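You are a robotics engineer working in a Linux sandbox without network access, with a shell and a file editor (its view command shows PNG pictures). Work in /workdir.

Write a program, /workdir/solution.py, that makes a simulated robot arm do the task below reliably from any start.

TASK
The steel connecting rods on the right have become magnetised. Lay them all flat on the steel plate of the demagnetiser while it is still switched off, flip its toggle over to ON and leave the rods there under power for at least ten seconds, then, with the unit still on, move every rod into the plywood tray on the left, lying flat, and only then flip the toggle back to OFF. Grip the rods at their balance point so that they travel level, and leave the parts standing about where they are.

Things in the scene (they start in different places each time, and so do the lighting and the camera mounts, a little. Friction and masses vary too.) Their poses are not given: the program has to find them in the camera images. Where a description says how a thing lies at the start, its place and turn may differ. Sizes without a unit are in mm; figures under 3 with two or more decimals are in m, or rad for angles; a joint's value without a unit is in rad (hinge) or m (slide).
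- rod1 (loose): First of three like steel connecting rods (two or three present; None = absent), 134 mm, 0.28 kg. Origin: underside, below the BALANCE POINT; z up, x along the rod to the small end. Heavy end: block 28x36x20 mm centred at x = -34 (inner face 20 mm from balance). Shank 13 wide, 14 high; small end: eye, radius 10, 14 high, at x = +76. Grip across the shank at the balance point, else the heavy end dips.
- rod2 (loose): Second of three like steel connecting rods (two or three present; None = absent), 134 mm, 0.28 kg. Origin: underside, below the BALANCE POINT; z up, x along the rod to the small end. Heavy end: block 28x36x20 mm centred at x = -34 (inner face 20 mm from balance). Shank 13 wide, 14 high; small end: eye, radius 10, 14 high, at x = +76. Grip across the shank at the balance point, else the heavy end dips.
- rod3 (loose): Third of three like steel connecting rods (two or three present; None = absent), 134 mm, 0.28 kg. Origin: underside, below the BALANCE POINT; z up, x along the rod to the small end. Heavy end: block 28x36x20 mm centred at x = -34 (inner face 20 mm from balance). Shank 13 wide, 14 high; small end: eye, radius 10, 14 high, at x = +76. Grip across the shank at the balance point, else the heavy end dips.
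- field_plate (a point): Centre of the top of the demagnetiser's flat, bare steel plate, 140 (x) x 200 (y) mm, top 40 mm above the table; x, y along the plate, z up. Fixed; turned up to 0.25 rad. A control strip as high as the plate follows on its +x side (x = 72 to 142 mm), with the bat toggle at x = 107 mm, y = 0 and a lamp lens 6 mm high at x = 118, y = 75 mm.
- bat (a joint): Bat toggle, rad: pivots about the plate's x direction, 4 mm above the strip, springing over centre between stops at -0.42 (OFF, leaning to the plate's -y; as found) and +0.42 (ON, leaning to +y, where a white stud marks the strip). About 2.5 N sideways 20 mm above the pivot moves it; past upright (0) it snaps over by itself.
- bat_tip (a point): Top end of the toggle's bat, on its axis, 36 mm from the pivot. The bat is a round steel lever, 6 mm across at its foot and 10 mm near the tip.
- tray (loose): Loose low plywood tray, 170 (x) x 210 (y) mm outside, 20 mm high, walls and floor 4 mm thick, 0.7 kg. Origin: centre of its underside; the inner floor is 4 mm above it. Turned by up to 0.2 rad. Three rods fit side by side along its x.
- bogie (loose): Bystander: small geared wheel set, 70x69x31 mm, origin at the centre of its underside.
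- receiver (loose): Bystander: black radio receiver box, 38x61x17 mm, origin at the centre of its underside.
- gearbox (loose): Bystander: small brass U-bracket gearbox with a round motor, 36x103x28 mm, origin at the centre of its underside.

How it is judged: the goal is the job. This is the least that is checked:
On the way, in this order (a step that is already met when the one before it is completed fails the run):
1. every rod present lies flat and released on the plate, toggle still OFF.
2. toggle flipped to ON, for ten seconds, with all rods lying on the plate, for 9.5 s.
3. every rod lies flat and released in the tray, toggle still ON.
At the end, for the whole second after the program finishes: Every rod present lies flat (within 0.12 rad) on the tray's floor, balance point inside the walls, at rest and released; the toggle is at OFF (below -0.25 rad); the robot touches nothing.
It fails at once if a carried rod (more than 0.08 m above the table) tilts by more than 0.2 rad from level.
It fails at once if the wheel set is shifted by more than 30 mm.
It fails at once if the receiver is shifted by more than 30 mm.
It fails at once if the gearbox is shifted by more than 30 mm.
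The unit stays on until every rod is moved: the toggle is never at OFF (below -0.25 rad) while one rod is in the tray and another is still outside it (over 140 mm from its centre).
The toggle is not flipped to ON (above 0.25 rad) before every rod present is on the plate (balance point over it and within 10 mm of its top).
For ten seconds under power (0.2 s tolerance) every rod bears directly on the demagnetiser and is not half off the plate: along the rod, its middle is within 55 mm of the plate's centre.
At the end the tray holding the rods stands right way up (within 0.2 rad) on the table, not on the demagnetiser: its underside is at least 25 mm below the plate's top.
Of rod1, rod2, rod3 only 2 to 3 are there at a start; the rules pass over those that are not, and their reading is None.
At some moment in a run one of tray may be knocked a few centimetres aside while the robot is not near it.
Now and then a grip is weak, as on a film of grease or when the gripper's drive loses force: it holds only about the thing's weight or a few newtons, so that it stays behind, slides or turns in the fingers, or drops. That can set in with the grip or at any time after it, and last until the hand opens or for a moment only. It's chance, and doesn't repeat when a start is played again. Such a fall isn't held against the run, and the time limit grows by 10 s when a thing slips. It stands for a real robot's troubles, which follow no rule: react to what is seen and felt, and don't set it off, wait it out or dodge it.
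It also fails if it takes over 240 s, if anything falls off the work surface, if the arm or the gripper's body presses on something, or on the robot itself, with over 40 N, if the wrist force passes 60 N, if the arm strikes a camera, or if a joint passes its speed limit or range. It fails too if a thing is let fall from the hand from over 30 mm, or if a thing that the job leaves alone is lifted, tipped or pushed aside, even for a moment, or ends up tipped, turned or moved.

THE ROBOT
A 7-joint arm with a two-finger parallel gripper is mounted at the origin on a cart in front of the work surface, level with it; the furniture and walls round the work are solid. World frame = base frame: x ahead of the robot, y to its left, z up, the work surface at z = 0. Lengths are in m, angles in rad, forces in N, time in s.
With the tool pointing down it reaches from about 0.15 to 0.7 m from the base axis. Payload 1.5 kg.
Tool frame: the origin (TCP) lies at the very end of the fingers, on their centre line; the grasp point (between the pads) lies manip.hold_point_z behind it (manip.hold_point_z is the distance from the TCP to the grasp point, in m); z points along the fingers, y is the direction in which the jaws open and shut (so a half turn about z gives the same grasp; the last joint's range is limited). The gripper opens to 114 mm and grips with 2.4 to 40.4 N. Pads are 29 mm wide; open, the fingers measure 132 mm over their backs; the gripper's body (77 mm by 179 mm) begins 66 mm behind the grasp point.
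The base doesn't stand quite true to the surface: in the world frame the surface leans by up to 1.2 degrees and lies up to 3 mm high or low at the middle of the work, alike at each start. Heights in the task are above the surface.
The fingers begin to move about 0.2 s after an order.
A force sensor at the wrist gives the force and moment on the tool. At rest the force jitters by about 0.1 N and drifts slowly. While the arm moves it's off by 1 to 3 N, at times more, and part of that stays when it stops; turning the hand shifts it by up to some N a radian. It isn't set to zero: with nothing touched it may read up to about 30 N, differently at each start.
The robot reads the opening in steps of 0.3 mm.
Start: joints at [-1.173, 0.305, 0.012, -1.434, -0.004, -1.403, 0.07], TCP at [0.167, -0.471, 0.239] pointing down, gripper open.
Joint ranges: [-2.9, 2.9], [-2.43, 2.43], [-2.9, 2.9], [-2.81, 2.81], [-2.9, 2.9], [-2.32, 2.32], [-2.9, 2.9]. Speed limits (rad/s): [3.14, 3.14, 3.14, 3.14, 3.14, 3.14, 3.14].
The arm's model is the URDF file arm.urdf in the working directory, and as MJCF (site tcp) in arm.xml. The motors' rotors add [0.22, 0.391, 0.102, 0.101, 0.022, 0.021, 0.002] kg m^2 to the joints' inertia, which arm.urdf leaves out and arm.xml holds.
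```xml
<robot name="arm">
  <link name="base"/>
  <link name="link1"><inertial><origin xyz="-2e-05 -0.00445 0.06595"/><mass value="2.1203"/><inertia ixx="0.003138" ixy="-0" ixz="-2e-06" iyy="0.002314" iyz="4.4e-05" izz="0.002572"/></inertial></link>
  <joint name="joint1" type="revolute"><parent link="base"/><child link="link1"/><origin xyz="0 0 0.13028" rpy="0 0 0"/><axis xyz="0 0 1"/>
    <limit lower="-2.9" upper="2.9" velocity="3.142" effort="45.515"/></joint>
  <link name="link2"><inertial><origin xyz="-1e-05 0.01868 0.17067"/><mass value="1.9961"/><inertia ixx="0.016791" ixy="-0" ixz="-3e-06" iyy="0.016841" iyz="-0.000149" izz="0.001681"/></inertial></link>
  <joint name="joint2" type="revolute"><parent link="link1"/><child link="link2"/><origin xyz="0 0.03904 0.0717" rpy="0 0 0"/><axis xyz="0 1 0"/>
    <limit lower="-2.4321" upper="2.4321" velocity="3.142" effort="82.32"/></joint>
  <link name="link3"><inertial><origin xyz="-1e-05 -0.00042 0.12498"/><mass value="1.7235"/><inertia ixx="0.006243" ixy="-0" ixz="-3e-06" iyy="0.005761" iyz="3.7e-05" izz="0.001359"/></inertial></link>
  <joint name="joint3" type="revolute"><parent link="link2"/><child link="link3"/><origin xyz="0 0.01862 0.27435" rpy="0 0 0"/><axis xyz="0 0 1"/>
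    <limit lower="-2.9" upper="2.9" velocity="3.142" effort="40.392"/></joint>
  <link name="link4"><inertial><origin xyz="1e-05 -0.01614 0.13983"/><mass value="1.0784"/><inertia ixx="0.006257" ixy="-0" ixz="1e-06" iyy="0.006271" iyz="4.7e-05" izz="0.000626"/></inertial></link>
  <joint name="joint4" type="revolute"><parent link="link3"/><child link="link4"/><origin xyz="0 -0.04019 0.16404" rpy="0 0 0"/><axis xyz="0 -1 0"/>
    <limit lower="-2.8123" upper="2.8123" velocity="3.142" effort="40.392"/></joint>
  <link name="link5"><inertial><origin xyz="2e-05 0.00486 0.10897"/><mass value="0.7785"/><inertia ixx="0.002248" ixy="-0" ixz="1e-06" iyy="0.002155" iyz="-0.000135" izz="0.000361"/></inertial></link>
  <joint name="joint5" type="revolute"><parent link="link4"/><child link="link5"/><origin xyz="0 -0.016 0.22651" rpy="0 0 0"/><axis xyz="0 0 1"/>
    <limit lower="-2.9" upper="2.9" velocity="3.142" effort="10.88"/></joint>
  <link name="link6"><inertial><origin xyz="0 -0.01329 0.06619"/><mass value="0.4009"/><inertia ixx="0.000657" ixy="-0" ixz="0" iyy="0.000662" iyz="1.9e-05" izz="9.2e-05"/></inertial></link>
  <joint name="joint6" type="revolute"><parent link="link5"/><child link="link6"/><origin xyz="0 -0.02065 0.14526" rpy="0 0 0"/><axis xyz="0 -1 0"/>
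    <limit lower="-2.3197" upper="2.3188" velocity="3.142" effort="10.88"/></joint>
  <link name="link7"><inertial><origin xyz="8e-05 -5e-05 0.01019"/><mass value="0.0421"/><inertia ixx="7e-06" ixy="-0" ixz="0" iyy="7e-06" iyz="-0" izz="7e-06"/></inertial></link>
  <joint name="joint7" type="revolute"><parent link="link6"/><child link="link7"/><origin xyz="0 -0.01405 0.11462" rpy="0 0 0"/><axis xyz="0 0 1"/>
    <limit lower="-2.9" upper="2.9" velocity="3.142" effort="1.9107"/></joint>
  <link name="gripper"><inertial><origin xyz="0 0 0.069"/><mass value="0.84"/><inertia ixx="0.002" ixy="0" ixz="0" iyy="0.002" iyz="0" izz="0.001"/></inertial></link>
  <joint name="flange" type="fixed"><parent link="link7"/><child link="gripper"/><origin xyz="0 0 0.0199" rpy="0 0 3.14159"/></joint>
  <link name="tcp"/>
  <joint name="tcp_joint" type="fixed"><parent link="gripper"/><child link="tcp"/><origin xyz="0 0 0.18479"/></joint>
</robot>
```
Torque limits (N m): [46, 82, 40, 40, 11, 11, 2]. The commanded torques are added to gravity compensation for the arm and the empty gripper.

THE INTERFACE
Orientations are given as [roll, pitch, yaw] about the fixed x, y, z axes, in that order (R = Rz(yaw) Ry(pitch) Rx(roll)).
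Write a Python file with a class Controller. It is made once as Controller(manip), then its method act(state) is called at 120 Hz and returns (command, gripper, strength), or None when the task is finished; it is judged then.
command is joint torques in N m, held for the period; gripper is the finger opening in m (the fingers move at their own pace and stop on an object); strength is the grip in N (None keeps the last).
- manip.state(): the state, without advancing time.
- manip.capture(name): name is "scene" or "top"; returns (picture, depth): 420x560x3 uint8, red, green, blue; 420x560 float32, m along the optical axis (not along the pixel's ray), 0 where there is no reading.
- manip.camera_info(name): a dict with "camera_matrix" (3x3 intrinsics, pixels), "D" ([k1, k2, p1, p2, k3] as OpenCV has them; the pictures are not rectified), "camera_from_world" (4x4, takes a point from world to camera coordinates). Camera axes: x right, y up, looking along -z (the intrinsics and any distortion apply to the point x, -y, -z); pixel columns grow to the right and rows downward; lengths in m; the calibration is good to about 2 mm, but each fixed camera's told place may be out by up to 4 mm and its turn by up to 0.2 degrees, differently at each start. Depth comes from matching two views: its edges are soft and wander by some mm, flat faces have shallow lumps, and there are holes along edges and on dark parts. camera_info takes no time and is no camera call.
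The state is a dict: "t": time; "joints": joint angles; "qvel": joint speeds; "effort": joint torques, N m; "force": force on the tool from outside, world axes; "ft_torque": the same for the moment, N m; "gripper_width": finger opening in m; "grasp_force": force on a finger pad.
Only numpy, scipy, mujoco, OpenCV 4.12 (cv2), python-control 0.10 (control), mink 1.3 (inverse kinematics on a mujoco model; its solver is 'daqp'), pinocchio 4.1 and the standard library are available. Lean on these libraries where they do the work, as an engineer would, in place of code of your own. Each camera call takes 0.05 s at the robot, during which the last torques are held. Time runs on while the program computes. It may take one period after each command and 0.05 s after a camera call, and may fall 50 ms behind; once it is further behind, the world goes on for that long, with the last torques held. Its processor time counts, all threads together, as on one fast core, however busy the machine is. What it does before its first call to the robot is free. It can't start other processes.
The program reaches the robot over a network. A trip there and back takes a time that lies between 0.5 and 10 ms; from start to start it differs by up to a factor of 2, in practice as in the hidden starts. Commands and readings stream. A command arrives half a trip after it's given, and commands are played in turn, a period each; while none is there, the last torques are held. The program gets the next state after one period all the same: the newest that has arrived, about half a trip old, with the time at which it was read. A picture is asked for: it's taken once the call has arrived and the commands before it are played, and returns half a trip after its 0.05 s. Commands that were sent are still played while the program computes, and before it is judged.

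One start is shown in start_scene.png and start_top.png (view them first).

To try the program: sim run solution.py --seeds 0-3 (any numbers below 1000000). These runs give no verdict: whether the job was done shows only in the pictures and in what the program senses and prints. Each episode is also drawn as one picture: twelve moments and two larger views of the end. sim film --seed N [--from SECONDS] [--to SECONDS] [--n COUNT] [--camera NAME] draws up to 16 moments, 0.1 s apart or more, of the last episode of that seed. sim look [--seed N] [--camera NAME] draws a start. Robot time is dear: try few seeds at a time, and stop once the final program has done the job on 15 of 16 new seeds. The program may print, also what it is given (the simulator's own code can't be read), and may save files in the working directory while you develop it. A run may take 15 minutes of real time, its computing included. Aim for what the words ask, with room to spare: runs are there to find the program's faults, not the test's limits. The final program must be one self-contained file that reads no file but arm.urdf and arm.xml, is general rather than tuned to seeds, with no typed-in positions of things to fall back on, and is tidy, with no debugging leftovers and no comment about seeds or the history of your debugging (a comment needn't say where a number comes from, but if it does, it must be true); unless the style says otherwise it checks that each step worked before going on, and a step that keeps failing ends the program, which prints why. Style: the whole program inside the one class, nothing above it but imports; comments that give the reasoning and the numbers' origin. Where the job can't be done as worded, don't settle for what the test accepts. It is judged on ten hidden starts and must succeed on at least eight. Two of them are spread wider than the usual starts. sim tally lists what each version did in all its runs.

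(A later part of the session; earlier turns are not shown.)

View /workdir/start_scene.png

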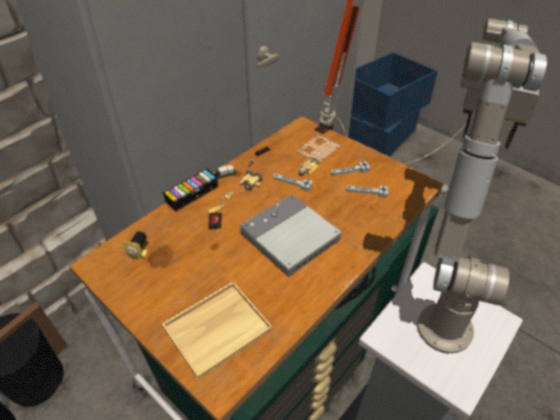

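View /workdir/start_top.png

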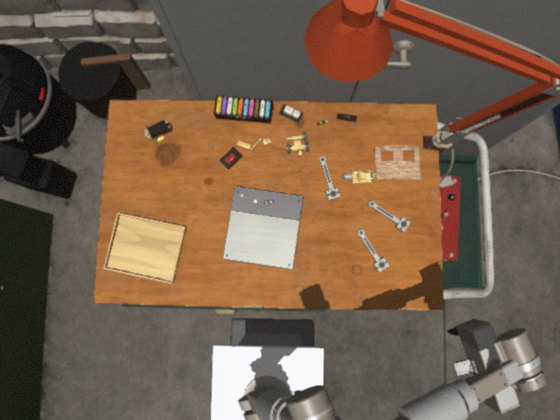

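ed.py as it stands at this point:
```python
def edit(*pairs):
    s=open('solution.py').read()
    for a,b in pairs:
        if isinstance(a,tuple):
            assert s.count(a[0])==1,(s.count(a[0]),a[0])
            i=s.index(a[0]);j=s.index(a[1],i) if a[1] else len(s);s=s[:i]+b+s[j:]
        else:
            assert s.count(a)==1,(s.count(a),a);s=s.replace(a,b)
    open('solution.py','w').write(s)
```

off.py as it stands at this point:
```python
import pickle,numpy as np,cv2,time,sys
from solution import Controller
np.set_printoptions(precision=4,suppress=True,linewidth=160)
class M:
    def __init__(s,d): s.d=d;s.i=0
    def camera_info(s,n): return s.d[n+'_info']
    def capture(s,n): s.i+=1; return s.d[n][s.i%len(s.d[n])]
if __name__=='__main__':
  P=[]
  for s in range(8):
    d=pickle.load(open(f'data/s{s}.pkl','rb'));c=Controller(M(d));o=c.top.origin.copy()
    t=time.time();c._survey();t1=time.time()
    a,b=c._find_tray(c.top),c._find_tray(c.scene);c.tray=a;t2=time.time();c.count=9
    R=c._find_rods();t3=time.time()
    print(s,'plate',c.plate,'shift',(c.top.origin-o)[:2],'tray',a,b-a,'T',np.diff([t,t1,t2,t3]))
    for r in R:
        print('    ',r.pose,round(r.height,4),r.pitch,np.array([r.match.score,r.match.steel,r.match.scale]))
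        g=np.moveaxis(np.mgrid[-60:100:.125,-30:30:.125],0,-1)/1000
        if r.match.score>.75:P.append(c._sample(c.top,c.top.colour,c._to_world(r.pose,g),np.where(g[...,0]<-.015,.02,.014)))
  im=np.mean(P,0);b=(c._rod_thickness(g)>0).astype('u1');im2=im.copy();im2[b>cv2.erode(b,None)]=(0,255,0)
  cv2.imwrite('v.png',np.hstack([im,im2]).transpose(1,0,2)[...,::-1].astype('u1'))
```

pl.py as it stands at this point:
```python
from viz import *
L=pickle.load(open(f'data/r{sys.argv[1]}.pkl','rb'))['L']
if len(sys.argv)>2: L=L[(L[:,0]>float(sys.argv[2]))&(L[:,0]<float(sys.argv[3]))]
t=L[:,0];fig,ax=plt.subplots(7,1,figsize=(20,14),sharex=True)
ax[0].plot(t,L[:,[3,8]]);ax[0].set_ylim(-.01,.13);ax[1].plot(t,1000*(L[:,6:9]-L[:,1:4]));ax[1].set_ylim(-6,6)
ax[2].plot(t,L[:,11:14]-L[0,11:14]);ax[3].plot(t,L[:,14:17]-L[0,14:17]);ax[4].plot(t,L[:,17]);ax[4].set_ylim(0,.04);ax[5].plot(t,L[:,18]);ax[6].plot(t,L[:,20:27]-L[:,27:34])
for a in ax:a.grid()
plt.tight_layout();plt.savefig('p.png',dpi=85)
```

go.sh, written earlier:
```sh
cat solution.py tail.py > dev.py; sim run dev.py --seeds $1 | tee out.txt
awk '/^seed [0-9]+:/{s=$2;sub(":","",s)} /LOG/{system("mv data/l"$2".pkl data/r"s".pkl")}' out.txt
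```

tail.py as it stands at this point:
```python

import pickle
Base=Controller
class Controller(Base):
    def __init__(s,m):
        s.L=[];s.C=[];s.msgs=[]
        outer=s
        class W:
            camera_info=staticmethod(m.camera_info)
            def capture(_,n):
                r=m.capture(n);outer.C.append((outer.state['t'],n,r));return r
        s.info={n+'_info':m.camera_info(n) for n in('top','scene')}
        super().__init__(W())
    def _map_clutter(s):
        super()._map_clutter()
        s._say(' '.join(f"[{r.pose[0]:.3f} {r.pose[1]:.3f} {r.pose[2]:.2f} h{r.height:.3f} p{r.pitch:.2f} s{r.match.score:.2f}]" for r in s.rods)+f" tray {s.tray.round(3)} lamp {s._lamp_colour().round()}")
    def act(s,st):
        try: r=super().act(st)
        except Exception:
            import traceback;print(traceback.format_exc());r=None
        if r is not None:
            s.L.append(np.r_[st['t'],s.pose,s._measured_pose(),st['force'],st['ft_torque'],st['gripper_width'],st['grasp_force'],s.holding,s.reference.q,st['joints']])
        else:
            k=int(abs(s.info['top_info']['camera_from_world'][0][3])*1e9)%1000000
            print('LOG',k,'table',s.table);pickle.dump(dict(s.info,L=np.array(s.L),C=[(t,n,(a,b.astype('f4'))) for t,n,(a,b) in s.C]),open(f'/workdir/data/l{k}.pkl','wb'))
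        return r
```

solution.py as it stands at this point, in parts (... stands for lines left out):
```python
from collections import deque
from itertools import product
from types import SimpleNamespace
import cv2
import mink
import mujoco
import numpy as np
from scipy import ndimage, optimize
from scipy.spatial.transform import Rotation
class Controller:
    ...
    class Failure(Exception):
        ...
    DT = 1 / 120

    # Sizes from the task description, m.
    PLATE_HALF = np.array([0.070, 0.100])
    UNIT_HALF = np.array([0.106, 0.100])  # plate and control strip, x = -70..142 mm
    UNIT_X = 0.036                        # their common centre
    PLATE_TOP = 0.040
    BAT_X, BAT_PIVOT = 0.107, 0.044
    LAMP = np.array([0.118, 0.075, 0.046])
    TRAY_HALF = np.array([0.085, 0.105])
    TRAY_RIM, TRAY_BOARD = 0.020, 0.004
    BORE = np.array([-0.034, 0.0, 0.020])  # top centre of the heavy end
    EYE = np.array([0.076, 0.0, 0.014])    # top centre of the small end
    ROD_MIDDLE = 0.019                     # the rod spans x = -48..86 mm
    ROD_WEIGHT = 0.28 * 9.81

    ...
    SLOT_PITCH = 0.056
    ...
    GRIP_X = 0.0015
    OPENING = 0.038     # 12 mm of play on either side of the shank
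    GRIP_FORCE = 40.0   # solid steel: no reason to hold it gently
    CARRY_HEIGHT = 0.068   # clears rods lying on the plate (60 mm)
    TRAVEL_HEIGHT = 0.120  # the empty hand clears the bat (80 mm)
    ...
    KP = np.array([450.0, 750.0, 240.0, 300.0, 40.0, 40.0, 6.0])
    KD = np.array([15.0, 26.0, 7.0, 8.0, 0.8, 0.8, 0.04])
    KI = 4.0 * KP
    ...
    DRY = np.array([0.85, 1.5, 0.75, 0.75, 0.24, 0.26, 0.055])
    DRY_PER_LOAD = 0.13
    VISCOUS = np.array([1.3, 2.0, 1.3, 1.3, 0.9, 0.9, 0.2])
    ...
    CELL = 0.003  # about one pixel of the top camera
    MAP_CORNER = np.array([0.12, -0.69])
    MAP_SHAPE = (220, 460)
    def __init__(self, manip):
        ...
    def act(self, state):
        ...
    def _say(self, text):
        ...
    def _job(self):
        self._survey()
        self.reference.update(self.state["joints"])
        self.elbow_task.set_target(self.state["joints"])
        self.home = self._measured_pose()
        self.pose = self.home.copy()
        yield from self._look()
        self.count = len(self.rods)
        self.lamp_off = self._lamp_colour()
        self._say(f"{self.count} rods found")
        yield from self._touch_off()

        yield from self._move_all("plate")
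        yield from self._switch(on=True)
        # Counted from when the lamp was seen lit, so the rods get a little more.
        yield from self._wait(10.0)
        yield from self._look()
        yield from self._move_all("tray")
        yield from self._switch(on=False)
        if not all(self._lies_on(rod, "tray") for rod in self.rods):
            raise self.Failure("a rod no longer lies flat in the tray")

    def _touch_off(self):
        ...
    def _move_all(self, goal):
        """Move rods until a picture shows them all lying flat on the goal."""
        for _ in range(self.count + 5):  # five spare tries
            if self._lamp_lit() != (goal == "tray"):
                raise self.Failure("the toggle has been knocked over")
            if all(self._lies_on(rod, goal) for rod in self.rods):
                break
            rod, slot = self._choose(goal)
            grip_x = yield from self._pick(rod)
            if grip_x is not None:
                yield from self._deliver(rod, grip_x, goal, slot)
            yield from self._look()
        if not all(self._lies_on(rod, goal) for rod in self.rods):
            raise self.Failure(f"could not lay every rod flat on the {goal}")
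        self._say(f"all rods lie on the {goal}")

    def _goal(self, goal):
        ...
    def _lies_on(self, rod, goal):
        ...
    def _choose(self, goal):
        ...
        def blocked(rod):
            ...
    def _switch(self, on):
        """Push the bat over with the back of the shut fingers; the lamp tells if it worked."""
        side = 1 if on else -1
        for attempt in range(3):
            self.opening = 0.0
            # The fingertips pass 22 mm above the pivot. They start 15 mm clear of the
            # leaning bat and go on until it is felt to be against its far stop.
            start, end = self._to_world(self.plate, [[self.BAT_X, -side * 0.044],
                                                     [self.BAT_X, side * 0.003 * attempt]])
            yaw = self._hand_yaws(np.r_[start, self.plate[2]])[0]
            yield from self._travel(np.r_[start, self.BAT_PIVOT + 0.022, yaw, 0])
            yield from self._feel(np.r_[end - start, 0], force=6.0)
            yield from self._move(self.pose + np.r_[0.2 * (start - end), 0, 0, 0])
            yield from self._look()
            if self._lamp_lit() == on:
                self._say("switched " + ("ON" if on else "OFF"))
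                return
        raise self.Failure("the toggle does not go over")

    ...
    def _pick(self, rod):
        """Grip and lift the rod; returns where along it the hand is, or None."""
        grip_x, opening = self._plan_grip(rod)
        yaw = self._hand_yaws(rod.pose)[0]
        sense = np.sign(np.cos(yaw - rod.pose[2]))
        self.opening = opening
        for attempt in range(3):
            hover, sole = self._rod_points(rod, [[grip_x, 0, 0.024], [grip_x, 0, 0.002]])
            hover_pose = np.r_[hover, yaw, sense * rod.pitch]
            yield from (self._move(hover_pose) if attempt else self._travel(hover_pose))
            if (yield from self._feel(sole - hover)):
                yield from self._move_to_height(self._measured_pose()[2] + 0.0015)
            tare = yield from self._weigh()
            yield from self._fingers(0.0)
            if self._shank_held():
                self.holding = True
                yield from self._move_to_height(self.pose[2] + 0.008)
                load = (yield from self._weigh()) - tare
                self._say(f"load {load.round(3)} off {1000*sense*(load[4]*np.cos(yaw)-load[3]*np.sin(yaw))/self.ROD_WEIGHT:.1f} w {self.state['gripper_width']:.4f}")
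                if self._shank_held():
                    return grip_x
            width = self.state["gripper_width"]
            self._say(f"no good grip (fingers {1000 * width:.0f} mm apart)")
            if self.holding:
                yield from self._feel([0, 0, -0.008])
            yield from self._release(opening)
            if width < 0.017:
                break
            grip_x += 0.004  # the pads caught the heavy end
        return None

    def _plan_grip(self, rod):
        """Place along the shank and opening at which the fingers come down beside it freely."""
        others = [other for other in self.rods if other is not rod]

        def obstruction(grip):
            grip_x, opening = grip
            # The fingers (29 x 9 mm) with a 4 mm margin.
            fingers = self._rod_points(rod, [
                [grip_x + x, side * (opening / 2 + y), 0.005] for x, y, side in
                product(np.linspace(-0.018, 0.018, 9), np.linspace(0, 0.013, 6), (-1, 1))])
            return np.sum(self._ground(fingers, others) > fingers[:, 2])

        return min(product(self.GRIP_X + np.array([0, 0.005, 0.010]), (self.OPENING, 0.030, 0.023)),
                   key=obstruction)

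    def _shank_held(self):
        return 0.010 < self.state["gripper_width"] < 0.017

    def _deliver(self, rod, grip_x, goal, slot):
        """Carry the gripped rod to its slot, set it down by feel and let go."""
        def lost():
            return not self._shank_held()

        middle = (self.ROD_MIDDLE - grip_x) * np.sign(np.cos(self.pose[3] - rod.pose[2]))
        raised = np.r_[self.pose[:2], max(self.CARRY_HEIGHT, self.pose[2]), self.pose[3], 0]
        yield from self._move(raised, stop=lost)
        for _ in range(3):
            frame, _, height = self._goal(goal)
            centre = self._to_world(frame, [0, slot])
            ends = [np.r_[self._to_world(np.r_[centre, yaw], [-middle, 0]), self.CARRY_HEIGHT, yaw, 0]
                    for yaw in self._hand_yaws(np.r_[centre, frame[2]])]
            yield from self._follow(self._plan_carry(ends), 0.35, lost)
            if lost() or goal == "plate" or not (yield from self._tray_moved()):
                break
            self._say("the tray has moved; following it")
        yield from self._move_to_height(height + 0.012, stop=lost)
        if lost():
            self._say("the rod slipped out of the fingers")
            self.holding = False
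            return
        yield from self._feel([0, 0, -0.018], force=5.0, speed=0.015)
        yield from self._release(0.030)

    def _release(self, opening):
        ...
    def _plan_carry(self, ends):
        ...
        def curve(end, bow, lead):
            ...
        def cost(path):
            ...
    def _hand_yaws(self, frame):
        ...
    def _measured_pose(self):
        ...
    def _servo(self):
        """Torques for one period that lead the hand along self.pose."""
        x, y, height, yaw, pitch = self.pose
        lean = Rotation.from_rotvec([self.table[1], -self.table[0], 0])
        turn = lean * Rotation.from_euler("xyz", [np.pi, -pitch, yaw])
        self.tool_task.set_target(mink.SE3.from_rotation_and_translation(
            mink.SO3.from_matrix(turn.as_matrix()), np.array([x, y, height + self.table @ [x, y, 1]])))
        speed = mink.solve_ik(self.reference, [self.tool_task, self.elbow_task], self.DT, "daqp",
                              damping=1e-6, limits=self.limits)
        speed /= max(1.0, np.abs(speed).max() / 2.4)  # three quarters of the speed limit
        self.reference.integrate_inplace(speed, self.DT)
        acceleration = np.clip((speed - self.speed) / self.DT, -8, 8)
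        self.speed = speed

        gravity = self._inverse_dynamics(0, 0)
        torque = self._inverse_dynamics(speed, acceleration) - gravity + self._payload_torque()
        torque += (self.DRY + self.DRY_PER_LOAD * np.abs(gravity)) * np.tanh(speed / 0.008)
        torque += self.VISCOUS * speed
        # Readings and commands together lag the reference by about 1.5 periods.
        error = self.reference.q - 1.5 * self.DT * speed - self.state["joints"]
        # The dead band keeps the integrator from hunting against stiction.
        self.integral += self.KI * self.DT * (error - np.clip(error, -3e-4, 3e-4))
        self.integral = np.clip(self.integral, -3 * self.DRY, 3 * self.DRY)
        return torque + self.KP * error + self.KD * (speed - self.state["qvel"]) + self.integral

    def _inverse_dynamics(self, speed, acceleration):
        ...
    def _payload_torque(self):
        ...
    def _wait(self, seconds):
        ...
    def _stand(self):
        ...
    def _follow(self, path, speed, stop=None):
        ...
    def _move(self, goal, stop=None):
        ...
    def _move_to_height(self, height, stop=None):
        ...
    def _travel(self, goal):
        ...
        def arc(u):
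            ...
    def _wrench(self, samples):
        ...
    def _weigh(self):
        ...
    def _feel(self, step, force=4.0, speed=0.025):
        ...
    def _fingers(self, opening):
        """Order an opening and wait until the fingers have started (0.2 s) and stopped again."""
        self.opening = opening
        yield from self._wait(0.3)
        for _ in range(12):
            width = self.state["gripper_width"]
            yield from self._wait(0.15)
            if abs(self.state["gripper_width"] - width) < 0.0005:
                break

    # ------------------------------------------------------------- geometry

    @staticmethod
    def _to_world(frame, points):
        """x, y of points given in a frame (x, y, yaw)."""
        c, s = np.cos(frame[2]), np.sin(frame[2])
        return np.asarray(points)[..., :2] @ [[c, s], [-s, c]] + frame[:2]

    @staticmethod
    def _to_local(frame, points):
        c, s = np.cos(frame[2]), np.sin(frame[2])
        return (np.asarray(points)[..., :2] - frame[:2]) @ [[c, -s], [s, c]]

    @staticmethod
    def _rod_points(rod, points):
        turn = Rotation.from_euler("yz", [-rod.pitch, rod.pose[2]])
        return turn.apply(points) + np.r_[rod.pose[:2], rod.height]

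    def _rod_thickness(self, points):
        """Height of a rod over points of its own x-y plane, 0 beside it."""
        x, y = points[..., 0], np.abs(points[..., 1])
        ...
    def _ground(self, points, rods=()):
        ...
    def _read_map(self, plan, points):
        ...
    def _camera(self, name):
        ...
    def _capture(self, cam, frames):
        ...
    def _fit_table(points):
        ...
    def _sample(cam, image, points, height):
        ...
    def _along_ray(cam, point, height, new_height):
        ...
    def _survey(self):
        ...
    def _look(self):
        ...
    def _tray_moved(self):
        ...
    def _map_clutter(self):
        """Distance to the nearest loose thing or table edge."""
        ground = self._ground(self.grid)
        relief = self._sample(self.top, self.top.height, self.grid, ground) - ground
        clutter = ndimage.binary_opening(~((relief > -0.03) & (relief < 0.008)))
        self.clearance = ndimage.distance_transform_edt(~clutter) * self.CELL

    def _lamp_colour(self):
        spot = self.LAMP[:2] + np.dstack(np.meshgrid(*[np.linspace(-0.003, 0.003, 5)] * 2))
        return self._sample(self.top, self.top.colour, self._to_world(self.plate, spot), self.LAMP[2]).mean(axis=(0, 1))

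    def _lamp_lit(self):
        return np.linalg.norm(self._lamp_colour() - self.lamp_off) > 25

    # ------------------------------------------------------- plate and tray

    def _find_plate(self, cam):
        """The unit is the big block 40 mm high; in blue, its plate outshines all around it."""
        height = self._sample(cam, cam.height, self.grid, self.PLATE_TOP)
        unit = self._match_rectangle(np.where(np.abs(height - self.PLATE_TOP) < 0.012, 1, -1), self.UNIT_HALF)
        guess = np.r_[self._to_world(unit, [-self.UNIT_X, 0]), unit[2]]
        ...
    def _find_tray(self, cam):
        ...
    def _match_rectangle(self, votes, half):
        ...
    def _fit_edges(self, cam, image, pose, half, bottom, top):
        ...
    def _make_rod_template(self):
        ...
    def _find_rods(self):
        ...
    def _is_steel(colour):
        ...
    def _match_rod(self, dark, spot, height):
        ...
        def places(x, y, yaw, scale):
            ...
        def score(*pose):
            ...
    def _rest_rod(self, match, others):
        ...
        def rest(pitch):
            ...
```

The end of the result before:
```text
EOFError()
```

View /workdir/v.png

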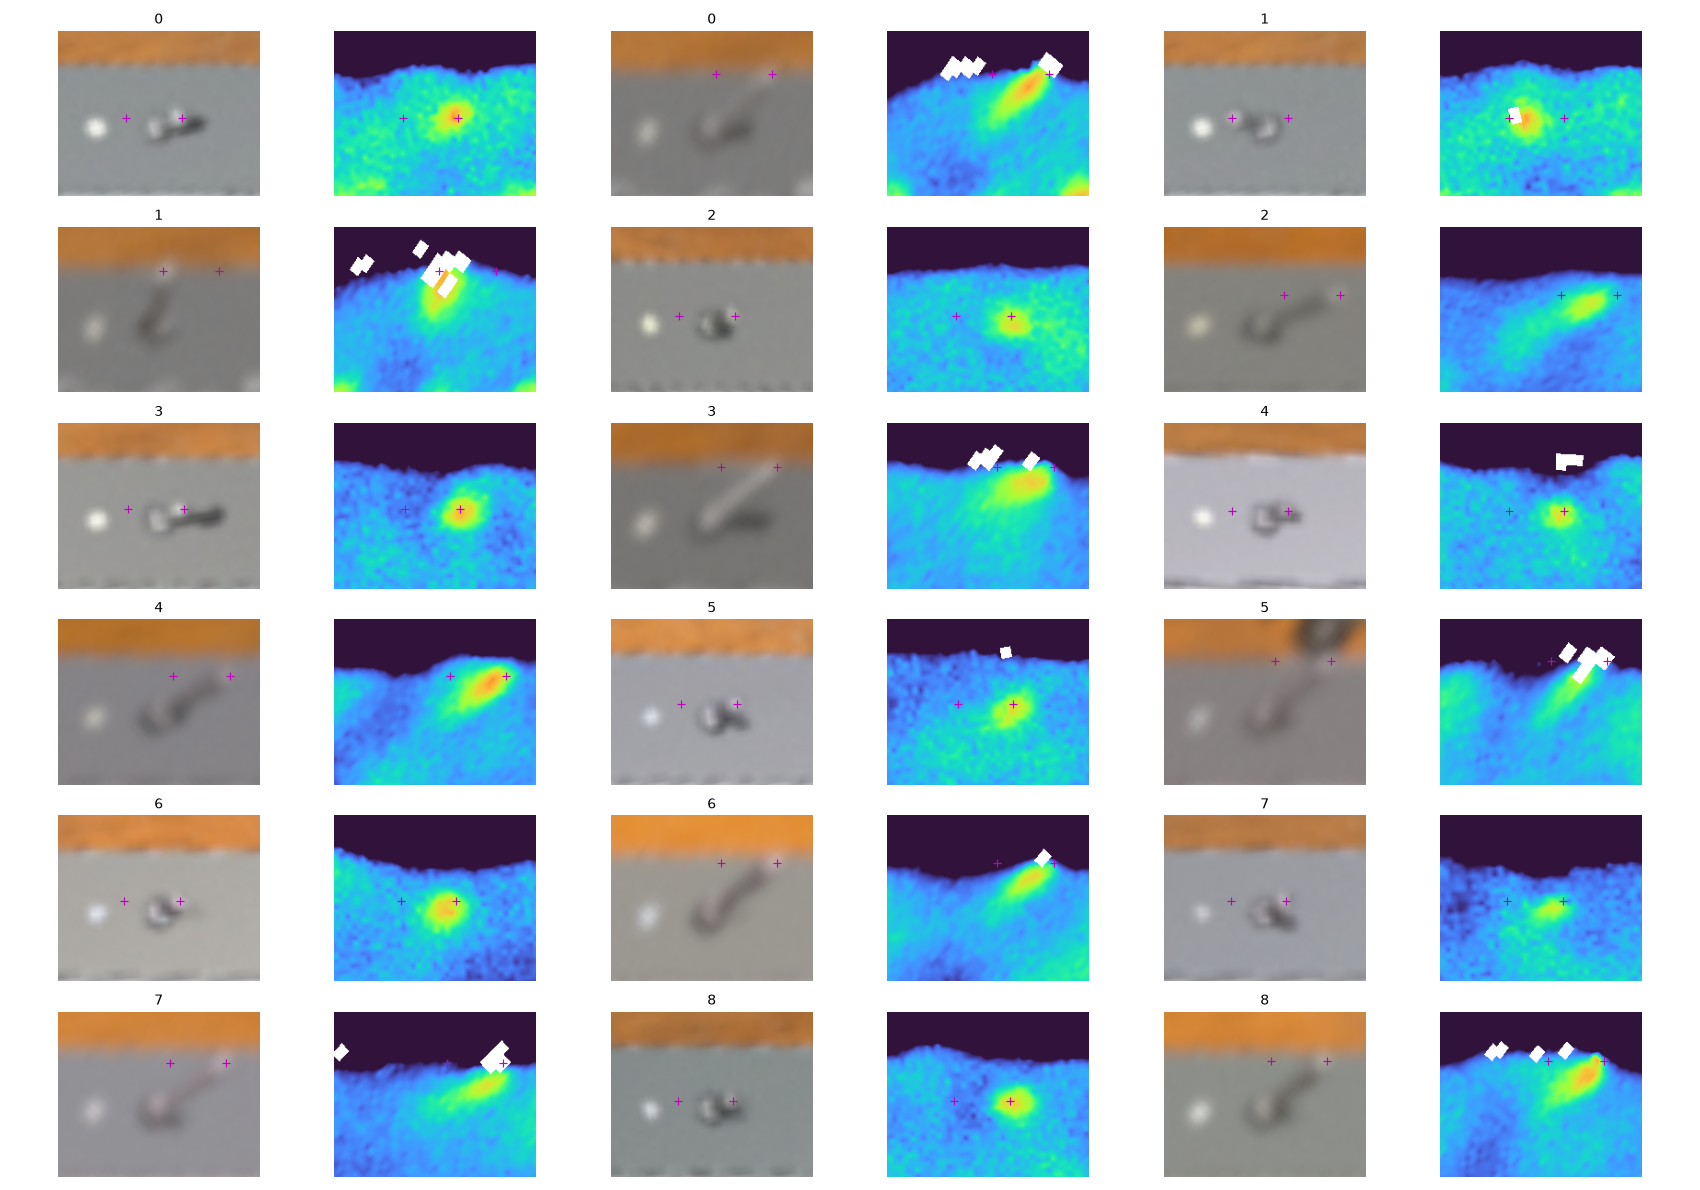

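```bash
cd /workdir; python - <<'E'
from ed import edit
edit((("    def _lamp_colour","    # ------------------------------------------------------- plate"),'''    def _bat_lean(self):
        """Positive at ON: how much higher both cameras see the bat's ON place than its OFF place."""
        across, up = np.meshgrid(np.linspace(-0.006, 0.006, 7), np.linspace(0.018, 0.034, 9))

        def height(cam, angle):
            bat = self._to_world(self.plate, np.dstack([self.BAT_X + across, up * np.sin(angle)]))
            seen = self._sample(cam, cam.height, bat, self.BAT_PIVOT + up * np.cos(angle))
            # Holes come along the bat's edges, so they count as half its height.
            return np.maximum(np.nan_to_num(seen - self.PLATE_TOP, nan=0.02), 0).mean()

        return sum(height(cam, 0.42) - height(cam, -0.42) for cam in (self.top, self.scene))

'''),
("    LAMP = np.array([0.118, 0.075, 0.046])\n",""),
("        self.lamp_off = self._lamp_colour()\n",""),
("the lamp was seen lit","the bat was seen at ON"),
("self._lamp_lit() != (goal","(self._bat_lean() > 0) != (goal"),
("self._lamp_lit() == on","(self._bat_lean() > 0) == on"),
("; the lamp tells if it worked.",", then look at how it leans."),
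(("            if self._shank_held():\n                self.holding = True","    def _plan_grip"),'''            width = self.state["gripper_width"]
            if not self._shank_held():
                self._say(f"missed the shank (fingers {1000 * width:.0f} mm apart)")
                yield from self._release(opening)
                if width < 0.017:
                    return None
                grip_x += 0.004  # the pads caught the heavy end
                continue

            # Try the grip a few mm up, where a slip does no harm.
            self.holding = True
            yield from self._move_to_height(self.pose[2] + 0.009)
            load = (yield from self._weigh()) - tare
            off_balance = sense * (load[4] * np.cos(yaw) - load[3] * np.sin(yaw)) / self.ROD_WEIGHT
            self._say(f"lifted {-load[2]:.1f} N, {1000 * off_balance:+.0f} mm from the balance point, "
                      f"gripping with {self.state['grasp_force']:.0f} N")
            firm = self._grip_firm() and -load[2] > self.ROD_WEIGHT / 2
            if firm and (off_balance < grip_x + 0.008 or attempt > 0):
                return grip_x
            yield from self._feel([0, 0, -0.009], force=5.0, speed=0.015)
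            yield from self._release(opening)
            if not firm:
                return None
            grip_x -= min(off_balance / 2, 0.008)  # only halfway, as the moment is noisy
        return None

'''),
("    def _deliver(",'''    def _grip_firm(self):
        return self._shank_held() and self.state["grasp_force"] > self.GRIP_FORCE / 2

    def _deliver('''),
("0.2 * (start - end)","0.35 * (start - end)"),
("self.reference.q - 1.5 * self.DT * speed","self.reference.q - 1.5 * self.DT * speed"),
)
s=open('tail.py').read()
s=s.replace("lamp {s._lamp_colour().round()}","bat {1000*s._bat_lean():.0f}")
s=s.replace("C=[(t,n,(a,b.astype('f4'))) for t,n,(a,b) in s.C]","C=s.pack()")
s+='''    def pack(s):
        import itertools;o=[]
        for (t,n),g in itertools.groupby(s.C,lambda c:c[:2]):
            a,b=zip(*[c[2] for c in g])
            o.append((t,n,np.mean(a,0).round().astype('u1'),(np.sum(b,0)/np.maximum(np.count_nonzero(b,axis=0),1)*1e4).astype('u2')))
        return o[:50]
'''
open('tail.py','w').write(s)
from off import *
for f in [f's{i}' for i in range(8)]+['t0','t1']:
    c=Controller(M(pickle.load(open(f'data/{f}.pkl','rb'))));c._survey();print(f,c._bat_lean())
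E
sed -i 's#/LOG/#/^ *LOG/#' go.sh; time bash go.sh 0-3
```

```text
s0 -0.019211672
s1 -0.014276193
s2 -0.01677278
s3 -0.021386258
s4 -0.019186214
s5 -0.022137823
s6 -0.017235916
s7 -0.018307015
t0 -0.019351227
t1 0.025740653
seed 0: ran (125.22 s, 4.9 s of it while the program computed)
  peaks (forces smoothed over 0.04 s; joint_speed as a share of its limit): {'wrist_N': 6.22, 'joint_speed': 0.58}
  printed:
       1.1 s  [0.547 -0.127 0.27 h0.000 p0.00 s0.97] [0.452 -0.184 -1.41 h0.000 p0.00 s0.96] [0.473 -0.443 2.10 h0.000 p0.00 s0.95] tray [0.473 0.35  0.019] bat -23
       1.1 s  3 rods found
      11.1 s  lifted 3.5 N, +3 mm from the balance point, gripping with 40 N
      19.0 s  [0.452 -0.184 -1.41 h0.000 p0.00 s0.96] [0.473 -0.443 2.10 h0.000 p0.00 s0.95] [0.472 0.127 -0.25 h0.040 p0.00 s0.96] tray [0.473 0.35  0.02 ] bat -16
      25.1 s  lifted 2.9 N, -3 mm from the balance point, gripping with 40 N
      33.5 s  [0.472 0.127 -0.25 h0.040 p0.00 s0.96] [0.473 -0.443 2.10 h0.000 p0.00 s0.95] [0.458 0.074 -0.25 h0.040 p0.00 s0.96] tray [0.473 0.35  0.02 ] bat -19
      39.5 s  lifted 3.5 N, -3 mm from the balance point, gripping with 40 N
      47.5 s  [0.472 0.127 -0.25 h0.040 p0.00 s0.96] [0.457 0.074 -0.25 h0.040 p0.00 s0.96] [0.481 0.010 2.89 h0.040 p0.00 s0.97] tray [0.489 0.299 0.012] bat -22
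      47.5 s  all rods lie on the plate
      56.3 s  [0.457 0.074 -0.25 h0.040 p0.00 s0.96] [0.472 0.127 -0.25 h0.040 p0.00 s0.96] [0.481 0.010 2.89 h0.040 p0.00 s0.97] tray [0.489 0.299 0.013] bat 23
      56.3 s  switched ON
      67.6 s  [0.481 0.010 2.89 h0.040 p0.00 s0.97] [0.457 0.074 -0.25 h0.040 p0.00 s0.96] [0.472 0.127 -0.25 h0.040 p0.00 s0.96] tray [0.489 0.299 0.012] bat 23
      74.4 s  lifted 3.5 N, +1 mm from the balance point, gripping with 40 N
      83.2 s  [0.481 0.010 2.89 h0.040 p0.00 s0.97] [0.457 0.074 -0.25 h0.040 p0.00 s0.96] [0.470 0.357 0.01 h0.004 p0.00 s0.91] tray [0.49  0.299 0.013] bat 22
      89.9 s  lifted 2.8 N, +1 mm from the balance point, gripping with 40 N
      98.5 s  [0.481 0.010 2.89 h0.040 p0.00 s0.97] [0.470 0.357 0.00 h0.004 p0.00 s0.91] [0.471 0.302 0.02 h0.004 p0.00 s0.95] tray [0.489 0.299 0.013] bat 25
     104.9 s  lifted 3.3 N, -5 mm from the balance point, gripping with 40 N
     113.8 s  [0.470 0.357 0.01 h0.004 p0.00 s0.91] [0.471 0.301 0.02 h0.004 p0.00 s0.95] [0.512 0.245 -3.13 h0.004 p0.00 s0.90] tray [0.489 0.299 0.012] bat 21
     113.8 s  all rods lie on the tray
     123.1 s  [0.470 0.357 0.01 h0.004 p0.00 s0.91] [0.512 0.245 -3.13 h0.004 p0.00 s0.90] [0.471 0.301 0.02 h0.004 p0.00 s0.95] tray [0.49  0.299 0.013] bat -23
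     123.1 s  switched OFF
     123.1 s  job done
    LOG 478260 table [ 0.0055779   0.00670423 -0.00454127]
seed 1: ran (98.57 s, 3.22 s of it while the program computed)
  peaks (forces smoothed over 0.04 s; joint_speed as a share of its limit): {'wrist_N': 6.62, 'joint_speed': 0.39}
  printed:
       1.1 s  [0.404 -0.112 0.10 h0.000 p0.00 s0.95] [0.591 -0.373 1.74 h0.000 p0.00 s0.88] tray [0.535 0.4   0.019] bat -22
       1.1 s  2 rods found
      11.2 s  lifted 2.3 N, +2 mm from the balance point, gripping with 40 N
      18.6 s  [0.591 -0.373 1.74 h0.000 p0.00 s0.88] [0.383 0.135 0.22 h0.040 p0.00 s0.96] tray [0.535 0.4   0.019] bat -20
      24.9 s  lifted 3.2 N, -5 mm from the balance point, gripping with 40 N
      34.5 s  [0.383 0.135 0.22 h0.040 p0.00 s0.96] [0.439 0.074 -2.92 h0.040 p0.00 s0.96] tray [0.506 0.364 0.018] bat -9
      34.5 s  all rods lie on the plate
      43.2 s  [0.383 0.135 0.22 h0.040 p0.00 s0.96] [0.439 0.074 -2.91 h0.040 p0.00 s0.96] tray [0.506 0.364 0.02 ] bat 18
      43.2 s  switched ON
      54.4 s  [0.383 0.135 0.22 h0.040 p0.00 s0.96] [0.439 0.074 -2.92 h0.040 p0.00 s0.96] tray [0.506 0.364 0.019] bat 17
      61.3 s  lifted 2.2 N, +0 mm from the balance point, gripping with 40 N
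      70.9 s  [0.439 0.074 -2.92 h0.040 p0.00 s0.96] [0.485 0.404 0.02 h0.004 p0.00 s0.90] tray [0.506 0.364 0.019] bat 15
      77.5 s  lifted 2.9 N, -3 mm from the balance point, gripping with 40 N
      87.3 s  [0.485 0.404 0.02 h0.004 p0.00 s0.90] [0.525 0.332 -3.12 h0.004 p0.00 s0.88] tray [0.506 0.364 0.019] bat 22
      87.3 s  all rods lie on the tray
      96.5 s  [0.525 0.332 -3.12 h0.004 p0.00 s0.88] [0.485 0.404 0.02 h0.004 p0.00 s0.90] tray [0.506 0.364 0.02 ] bat -14
      96.5 s  switched OFF
      96.5 s  job done
    LOG 884337 table [ 0.00884849  0.00676012 -0.0059232 ]
seed 2: ran (127.87 s, 4.14 s of it while the program computed)
  peaks (forces smoothed over 0.04 s; joint_speed as a share of its limit): {'wrist_N': 6.52, 'joint_speed': 0.61}
  printed:
       1.1 s  [0.440 -0.347 0.53 h0.000 p0.00 s0.95] [0.448 -0.474 -3.10 h0.000 p0.00 s0.94] [0.412 -0.220 1.66 h0.000 p0.00 s0.94] tray [ 0.574  0.295 -0.092] bat -22
       1.1 s  3 rods found
      11.5 s  lifted 2.8 N, -4 mm from the balance point, gripping with 40 N
      20.3 s  [0.440 -0.347 0.53 h0.000 p0.00 s0.95] [0.448 -0.474 -3.10 h0.000 p0.00 s0.94] [0.527 0.056 2.94 h0.040 p0.00 s0.93] tray [ 0.574  0.295 -0.092] bat -19
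      27.1 s  lifted 2.9 N, -1 mm from the balance point, gripping with 40 N
      34.8 s  [0.448 -0.474 -3.10 h0.000 p0.00 s0.94] [0.527 0.056 2.94 h0.040 p0.00 s0.93] [0.475 0.011 -0.21 h0.040 p0.00 s0.95] tray [ 0.574  0.295 -0.092] bat -24
      41.0 s  lifted 3.8 N, +1 mm from the balance point, gripping with 40 N
      48.5 s  [0.527 0.056 2.94 h0.040 p0.00 s0.94] [0.475 0.011 -0.21 h0.040 p0.00 s0.95] [0.502 -0.052 2.94 h0.040 p0.00 s0.95] tray [ 0.615  0.267 -0.092] bat -22
      48.5 s  all rods lie on the plate
      57.1 s  [0.475 0.011 -0.21 h0.040 p0.00 s0.95] [0.527 0.056 2.94 h0.040 p0.00 s0.93] [0.502 -0.052 2.94 h0.040 p0.00 s0.95] tray [ 0.615  0.267 -0.091] bat 13
      57.1 s  switched ON
      68.3 s  [0.475 0.011 -0.21 h0.040 p0.00 s0.95] [0.527 0.056 2.94 h0.040 p0.00 s0.93] [0.501 -0.052 2.94 h0.040 p0.00 s0.95] tray [ 0.615  0.267 -0.092] bat 23
      75.0 s  lifted 3.0 N, -1 mm from the balance point, gripping with 40 N
      84.6 s  [0.501 -0.052 2.94 h0.040 p0.00 s0.95] [0.475 0.011 -0.21 h0.040 p0.00 s0.95] [0.640 0.323 3.06 h0.004 p0.00 s0.86] tray [ 0.615  0.267 -0.091] bat 23
      91.0 s  lifted 2.7 N, -3 mm from the balance point, gripping with 40 N
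     100.9 s  [0.640 0.323 3.05 h0.004 p0.00 s0.86] [0.501 -0.052 2.94 h0.040 p0.00 s0.95] [0.597 0.272 -0.10 h0.004 p0.00 s0.90] tray [ 0.615  0.267 -0.092] bat 24
     107.1 s  lifted 3.2 N, +1 mm from the balance point, gripping with 40 N
     116.9 s  [0.597 0.272 -0.10 h0.004 p0.00 s0.90] [0.640 0.323 3.06 h0.004 p0.00 s0.86] [0.629 0.213 3.05 h0.004 p0.00 s0.88] tray [ 0.615  0.267 -0.092] bat 17
     116.9 s  all rods lie on the tray
     125.9 s  [0.629 0.213 3.05 h0.004 p0.00 s0.88] [0.597 0.272 -0.10 h0.004 p0.00 s0.90] [0.640 0.323 3.05 h0.004 p0.00 s0.86] tray [ 0.615  0.267 -0.092] bat -18
     125.9 s  switched OFF
     125.9 s  job done
    LOG 661446 table [ 0.01189013  0.00705507 -0.00732521]
seed 3: ran (98.62 s, 3.73 s of it while the program computed)
  peaks (forces smoothed over 0.04 s; joint_speed as a share of its limit): {'wrist_N': 5.9, 'joint_speed': 0.42}
  printed:
       1.1 s  [0.480 -0.449 2.44 h0.000 p0.00 s0.95] [0.426 -0.295 -3.01 h0.000 p0.00 s0.94] tray [0.506 0.363 0.093] bat -18
       1.1 s  2 rods found
      11.6 s  lifted 3.3 N, -2 mm from the balance point, gripping with 40 N
      20.7 s  [0.480 -0.449 2.44 h0.000 p0.00 s0.95] [0.468 0.123 -3.10 h0.040 p0.00 s0.95] tray [0.506 0.363 0.093] bat -22
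      26.6 s  lifted 2.7 N, +3 mm from the balance point, gripping with 40 N
      34.9 s  [0.468 0.123 -3.10 h0.040 p0.00 s0.94] [0.469 0.050 -3.09 h0.040 p0.00 s0.94] tray [0.46  0.359 0.094] bat -23
      34.9 s  all rods lie on the plate
      43.9 s  [0.468 0.123 -3.10 h0.040 p0.00 s0.94] [0.469 0.050 -3.09 h0.040 p0.00 s0.94] tray [0.46  0.359 0.093] bat 21
      43.9 s  switched ON
      55.2 s  [0.468 0.123 -3.10 h0.040 p0.00 s0.94] [0.469 0.050 -3.09 h0.040 p0.00 s0.94] tray [0.46  0.359 0.094] bat 23
      62.0 s  lifted 2.9 N, -1 mm from the balance point, gripping with 40 N
      71.1 s  [0.469 0.050 -3.09 h0.040 p0.00 s0.94] [0.474 0.399 -3.04 h0.004 p0.00 s0.90] tray [0.46  0.359 0.093] bat 21
      77.6 s  lifted 2.7 N, -1 mm from the balance point, gripping with 40 N
      87.2 s  [0.474 0.399 -3.04 h0.004 p0.00 s0.90] [0.482 0.326 -3.03 h0.004 p0.00 s0.90] tray [0.46  0.359 0.094] bat 26
      87.2 s  all rods lie on the tray
      96.5 s  [0.474 0.399 -3.04 h0.004 p0.00 s0.90] [0.482 0.326 -3.03 h0.004 p0.00 s0.90] tray [0.46  0.359 0.094] bat -19
      96.5 s  switched OFF
      96.5 s  job done
    LOG 268846 table [ 0.00759538  0.00287461 -0.00514914]
seed 0 drawn, picture: /workdir/pics/film_14_0.png
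seed 1 drawn, picture: /workdir/pics/film_14_1.png
seed 2 drawn, picture: /workdir/pics/film_14_2.png
seed 3 drawn, picture: /workdir/pics/film_14_3.png
4 run

real	3m8.376s
user	0m0.047s
sys	0m0.017s
```

View /workdir/pics/film_14_2.png

```bash
cd /workdir; python pl.py 2 100 126; cat > gh.py <<'E'
import pickle,numpy as np,sys
for s in sys.argv[1:]:
    L=pickle.load(open(f'data/r{s}.pkl','rb'))['L'];d=np.diff(L[:,19])
    print(s,[(round(1000*L[a,8],1).item(),round(1000*L[b,8],1).item(),L[a:b,18].min().round().item()) for a,b in zip(np.where(d>0)[0],np.where(d<0)[0])],np.abs(L[:,27:34]).max(0).round(2))
E
python gh.py 0 1 2 3
```

View /workdir/p.png

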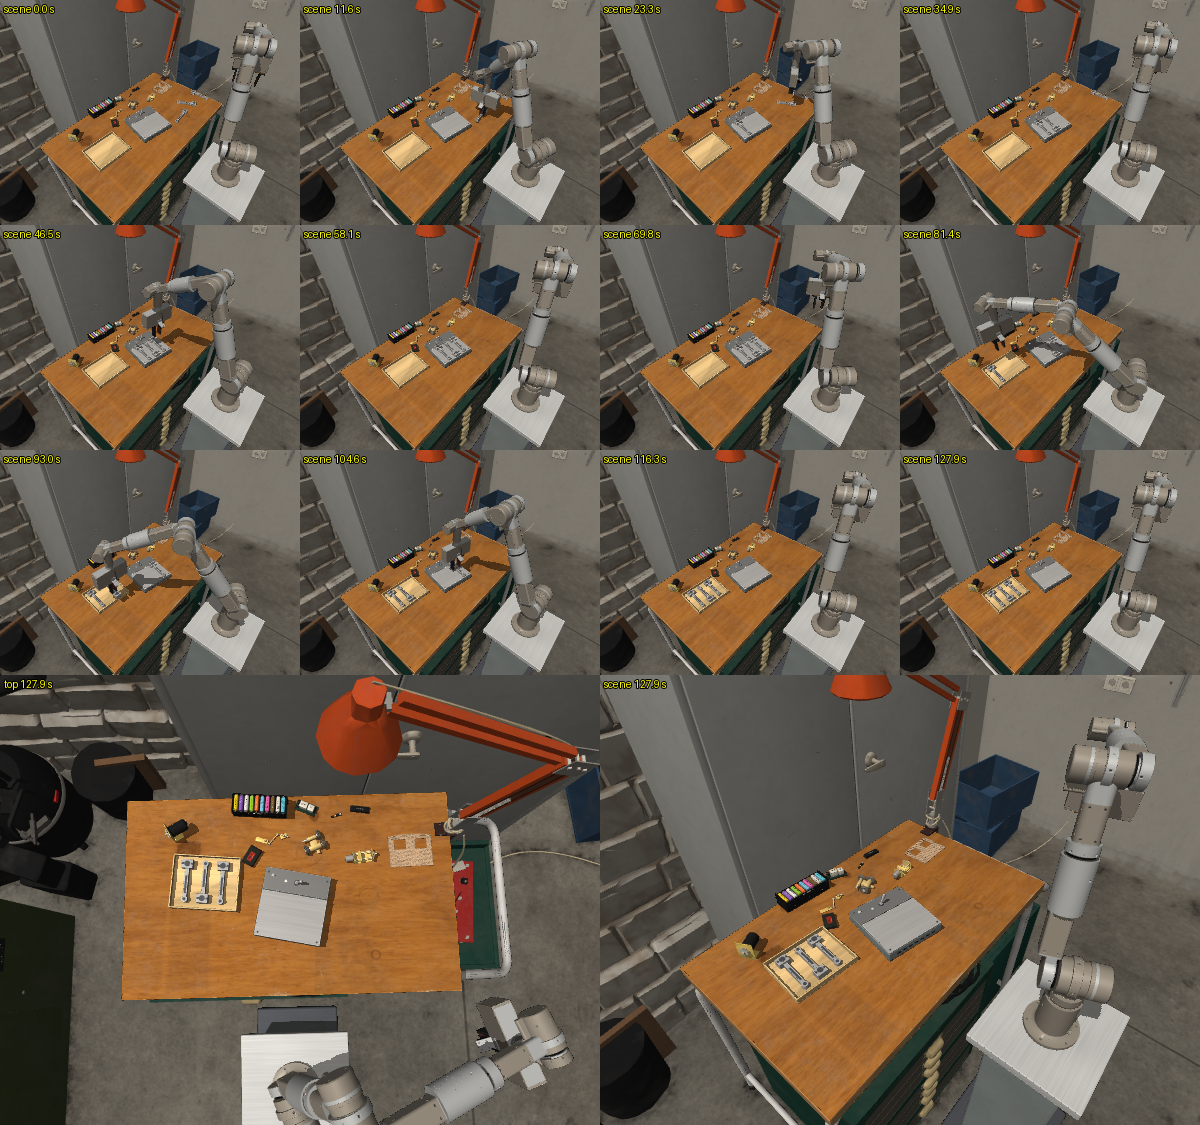

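```text
0 [(2.0, 41.2, 40.0), (2.0, 41.2, 40.0), (1.9, 40.4, 40.0), (41.8, 5.2, 40.0), (41.8, 5.2, 40.0), (41.8, 5.3, 40.0)] [1.17 0.82 0.02 1.93 0.01 1.41 1.09]
1 [(2.0, 41.4, 40.0), (2.0, 40.9, 40.0), (41.9, 4.9, 40.0), (41.7, 4.8, 40.0)] [1.18 0.94 0.02 2.13 0.02 1.42 0.89]
2 [(2.1, 40.6, 40.0), (2.2, 40.8, 40.0), (2.1, 40.3, 40.0), (41.9, 4.5, 40.0), (41.9, 4.4, 40.0), (42.0, 4.5, 40.0)] [1.18 0.96 0.02 2.06 0.01 1.46 1.14]
3 [(2.0, 42.3, 40.0), (1.8, 42.1, 40.0), (41.8, 8.9, 25.0), (41.8, 6.0, 40.0)] [1.17 0.84 0.02 2.2  0.02 1.41 0.68]
```

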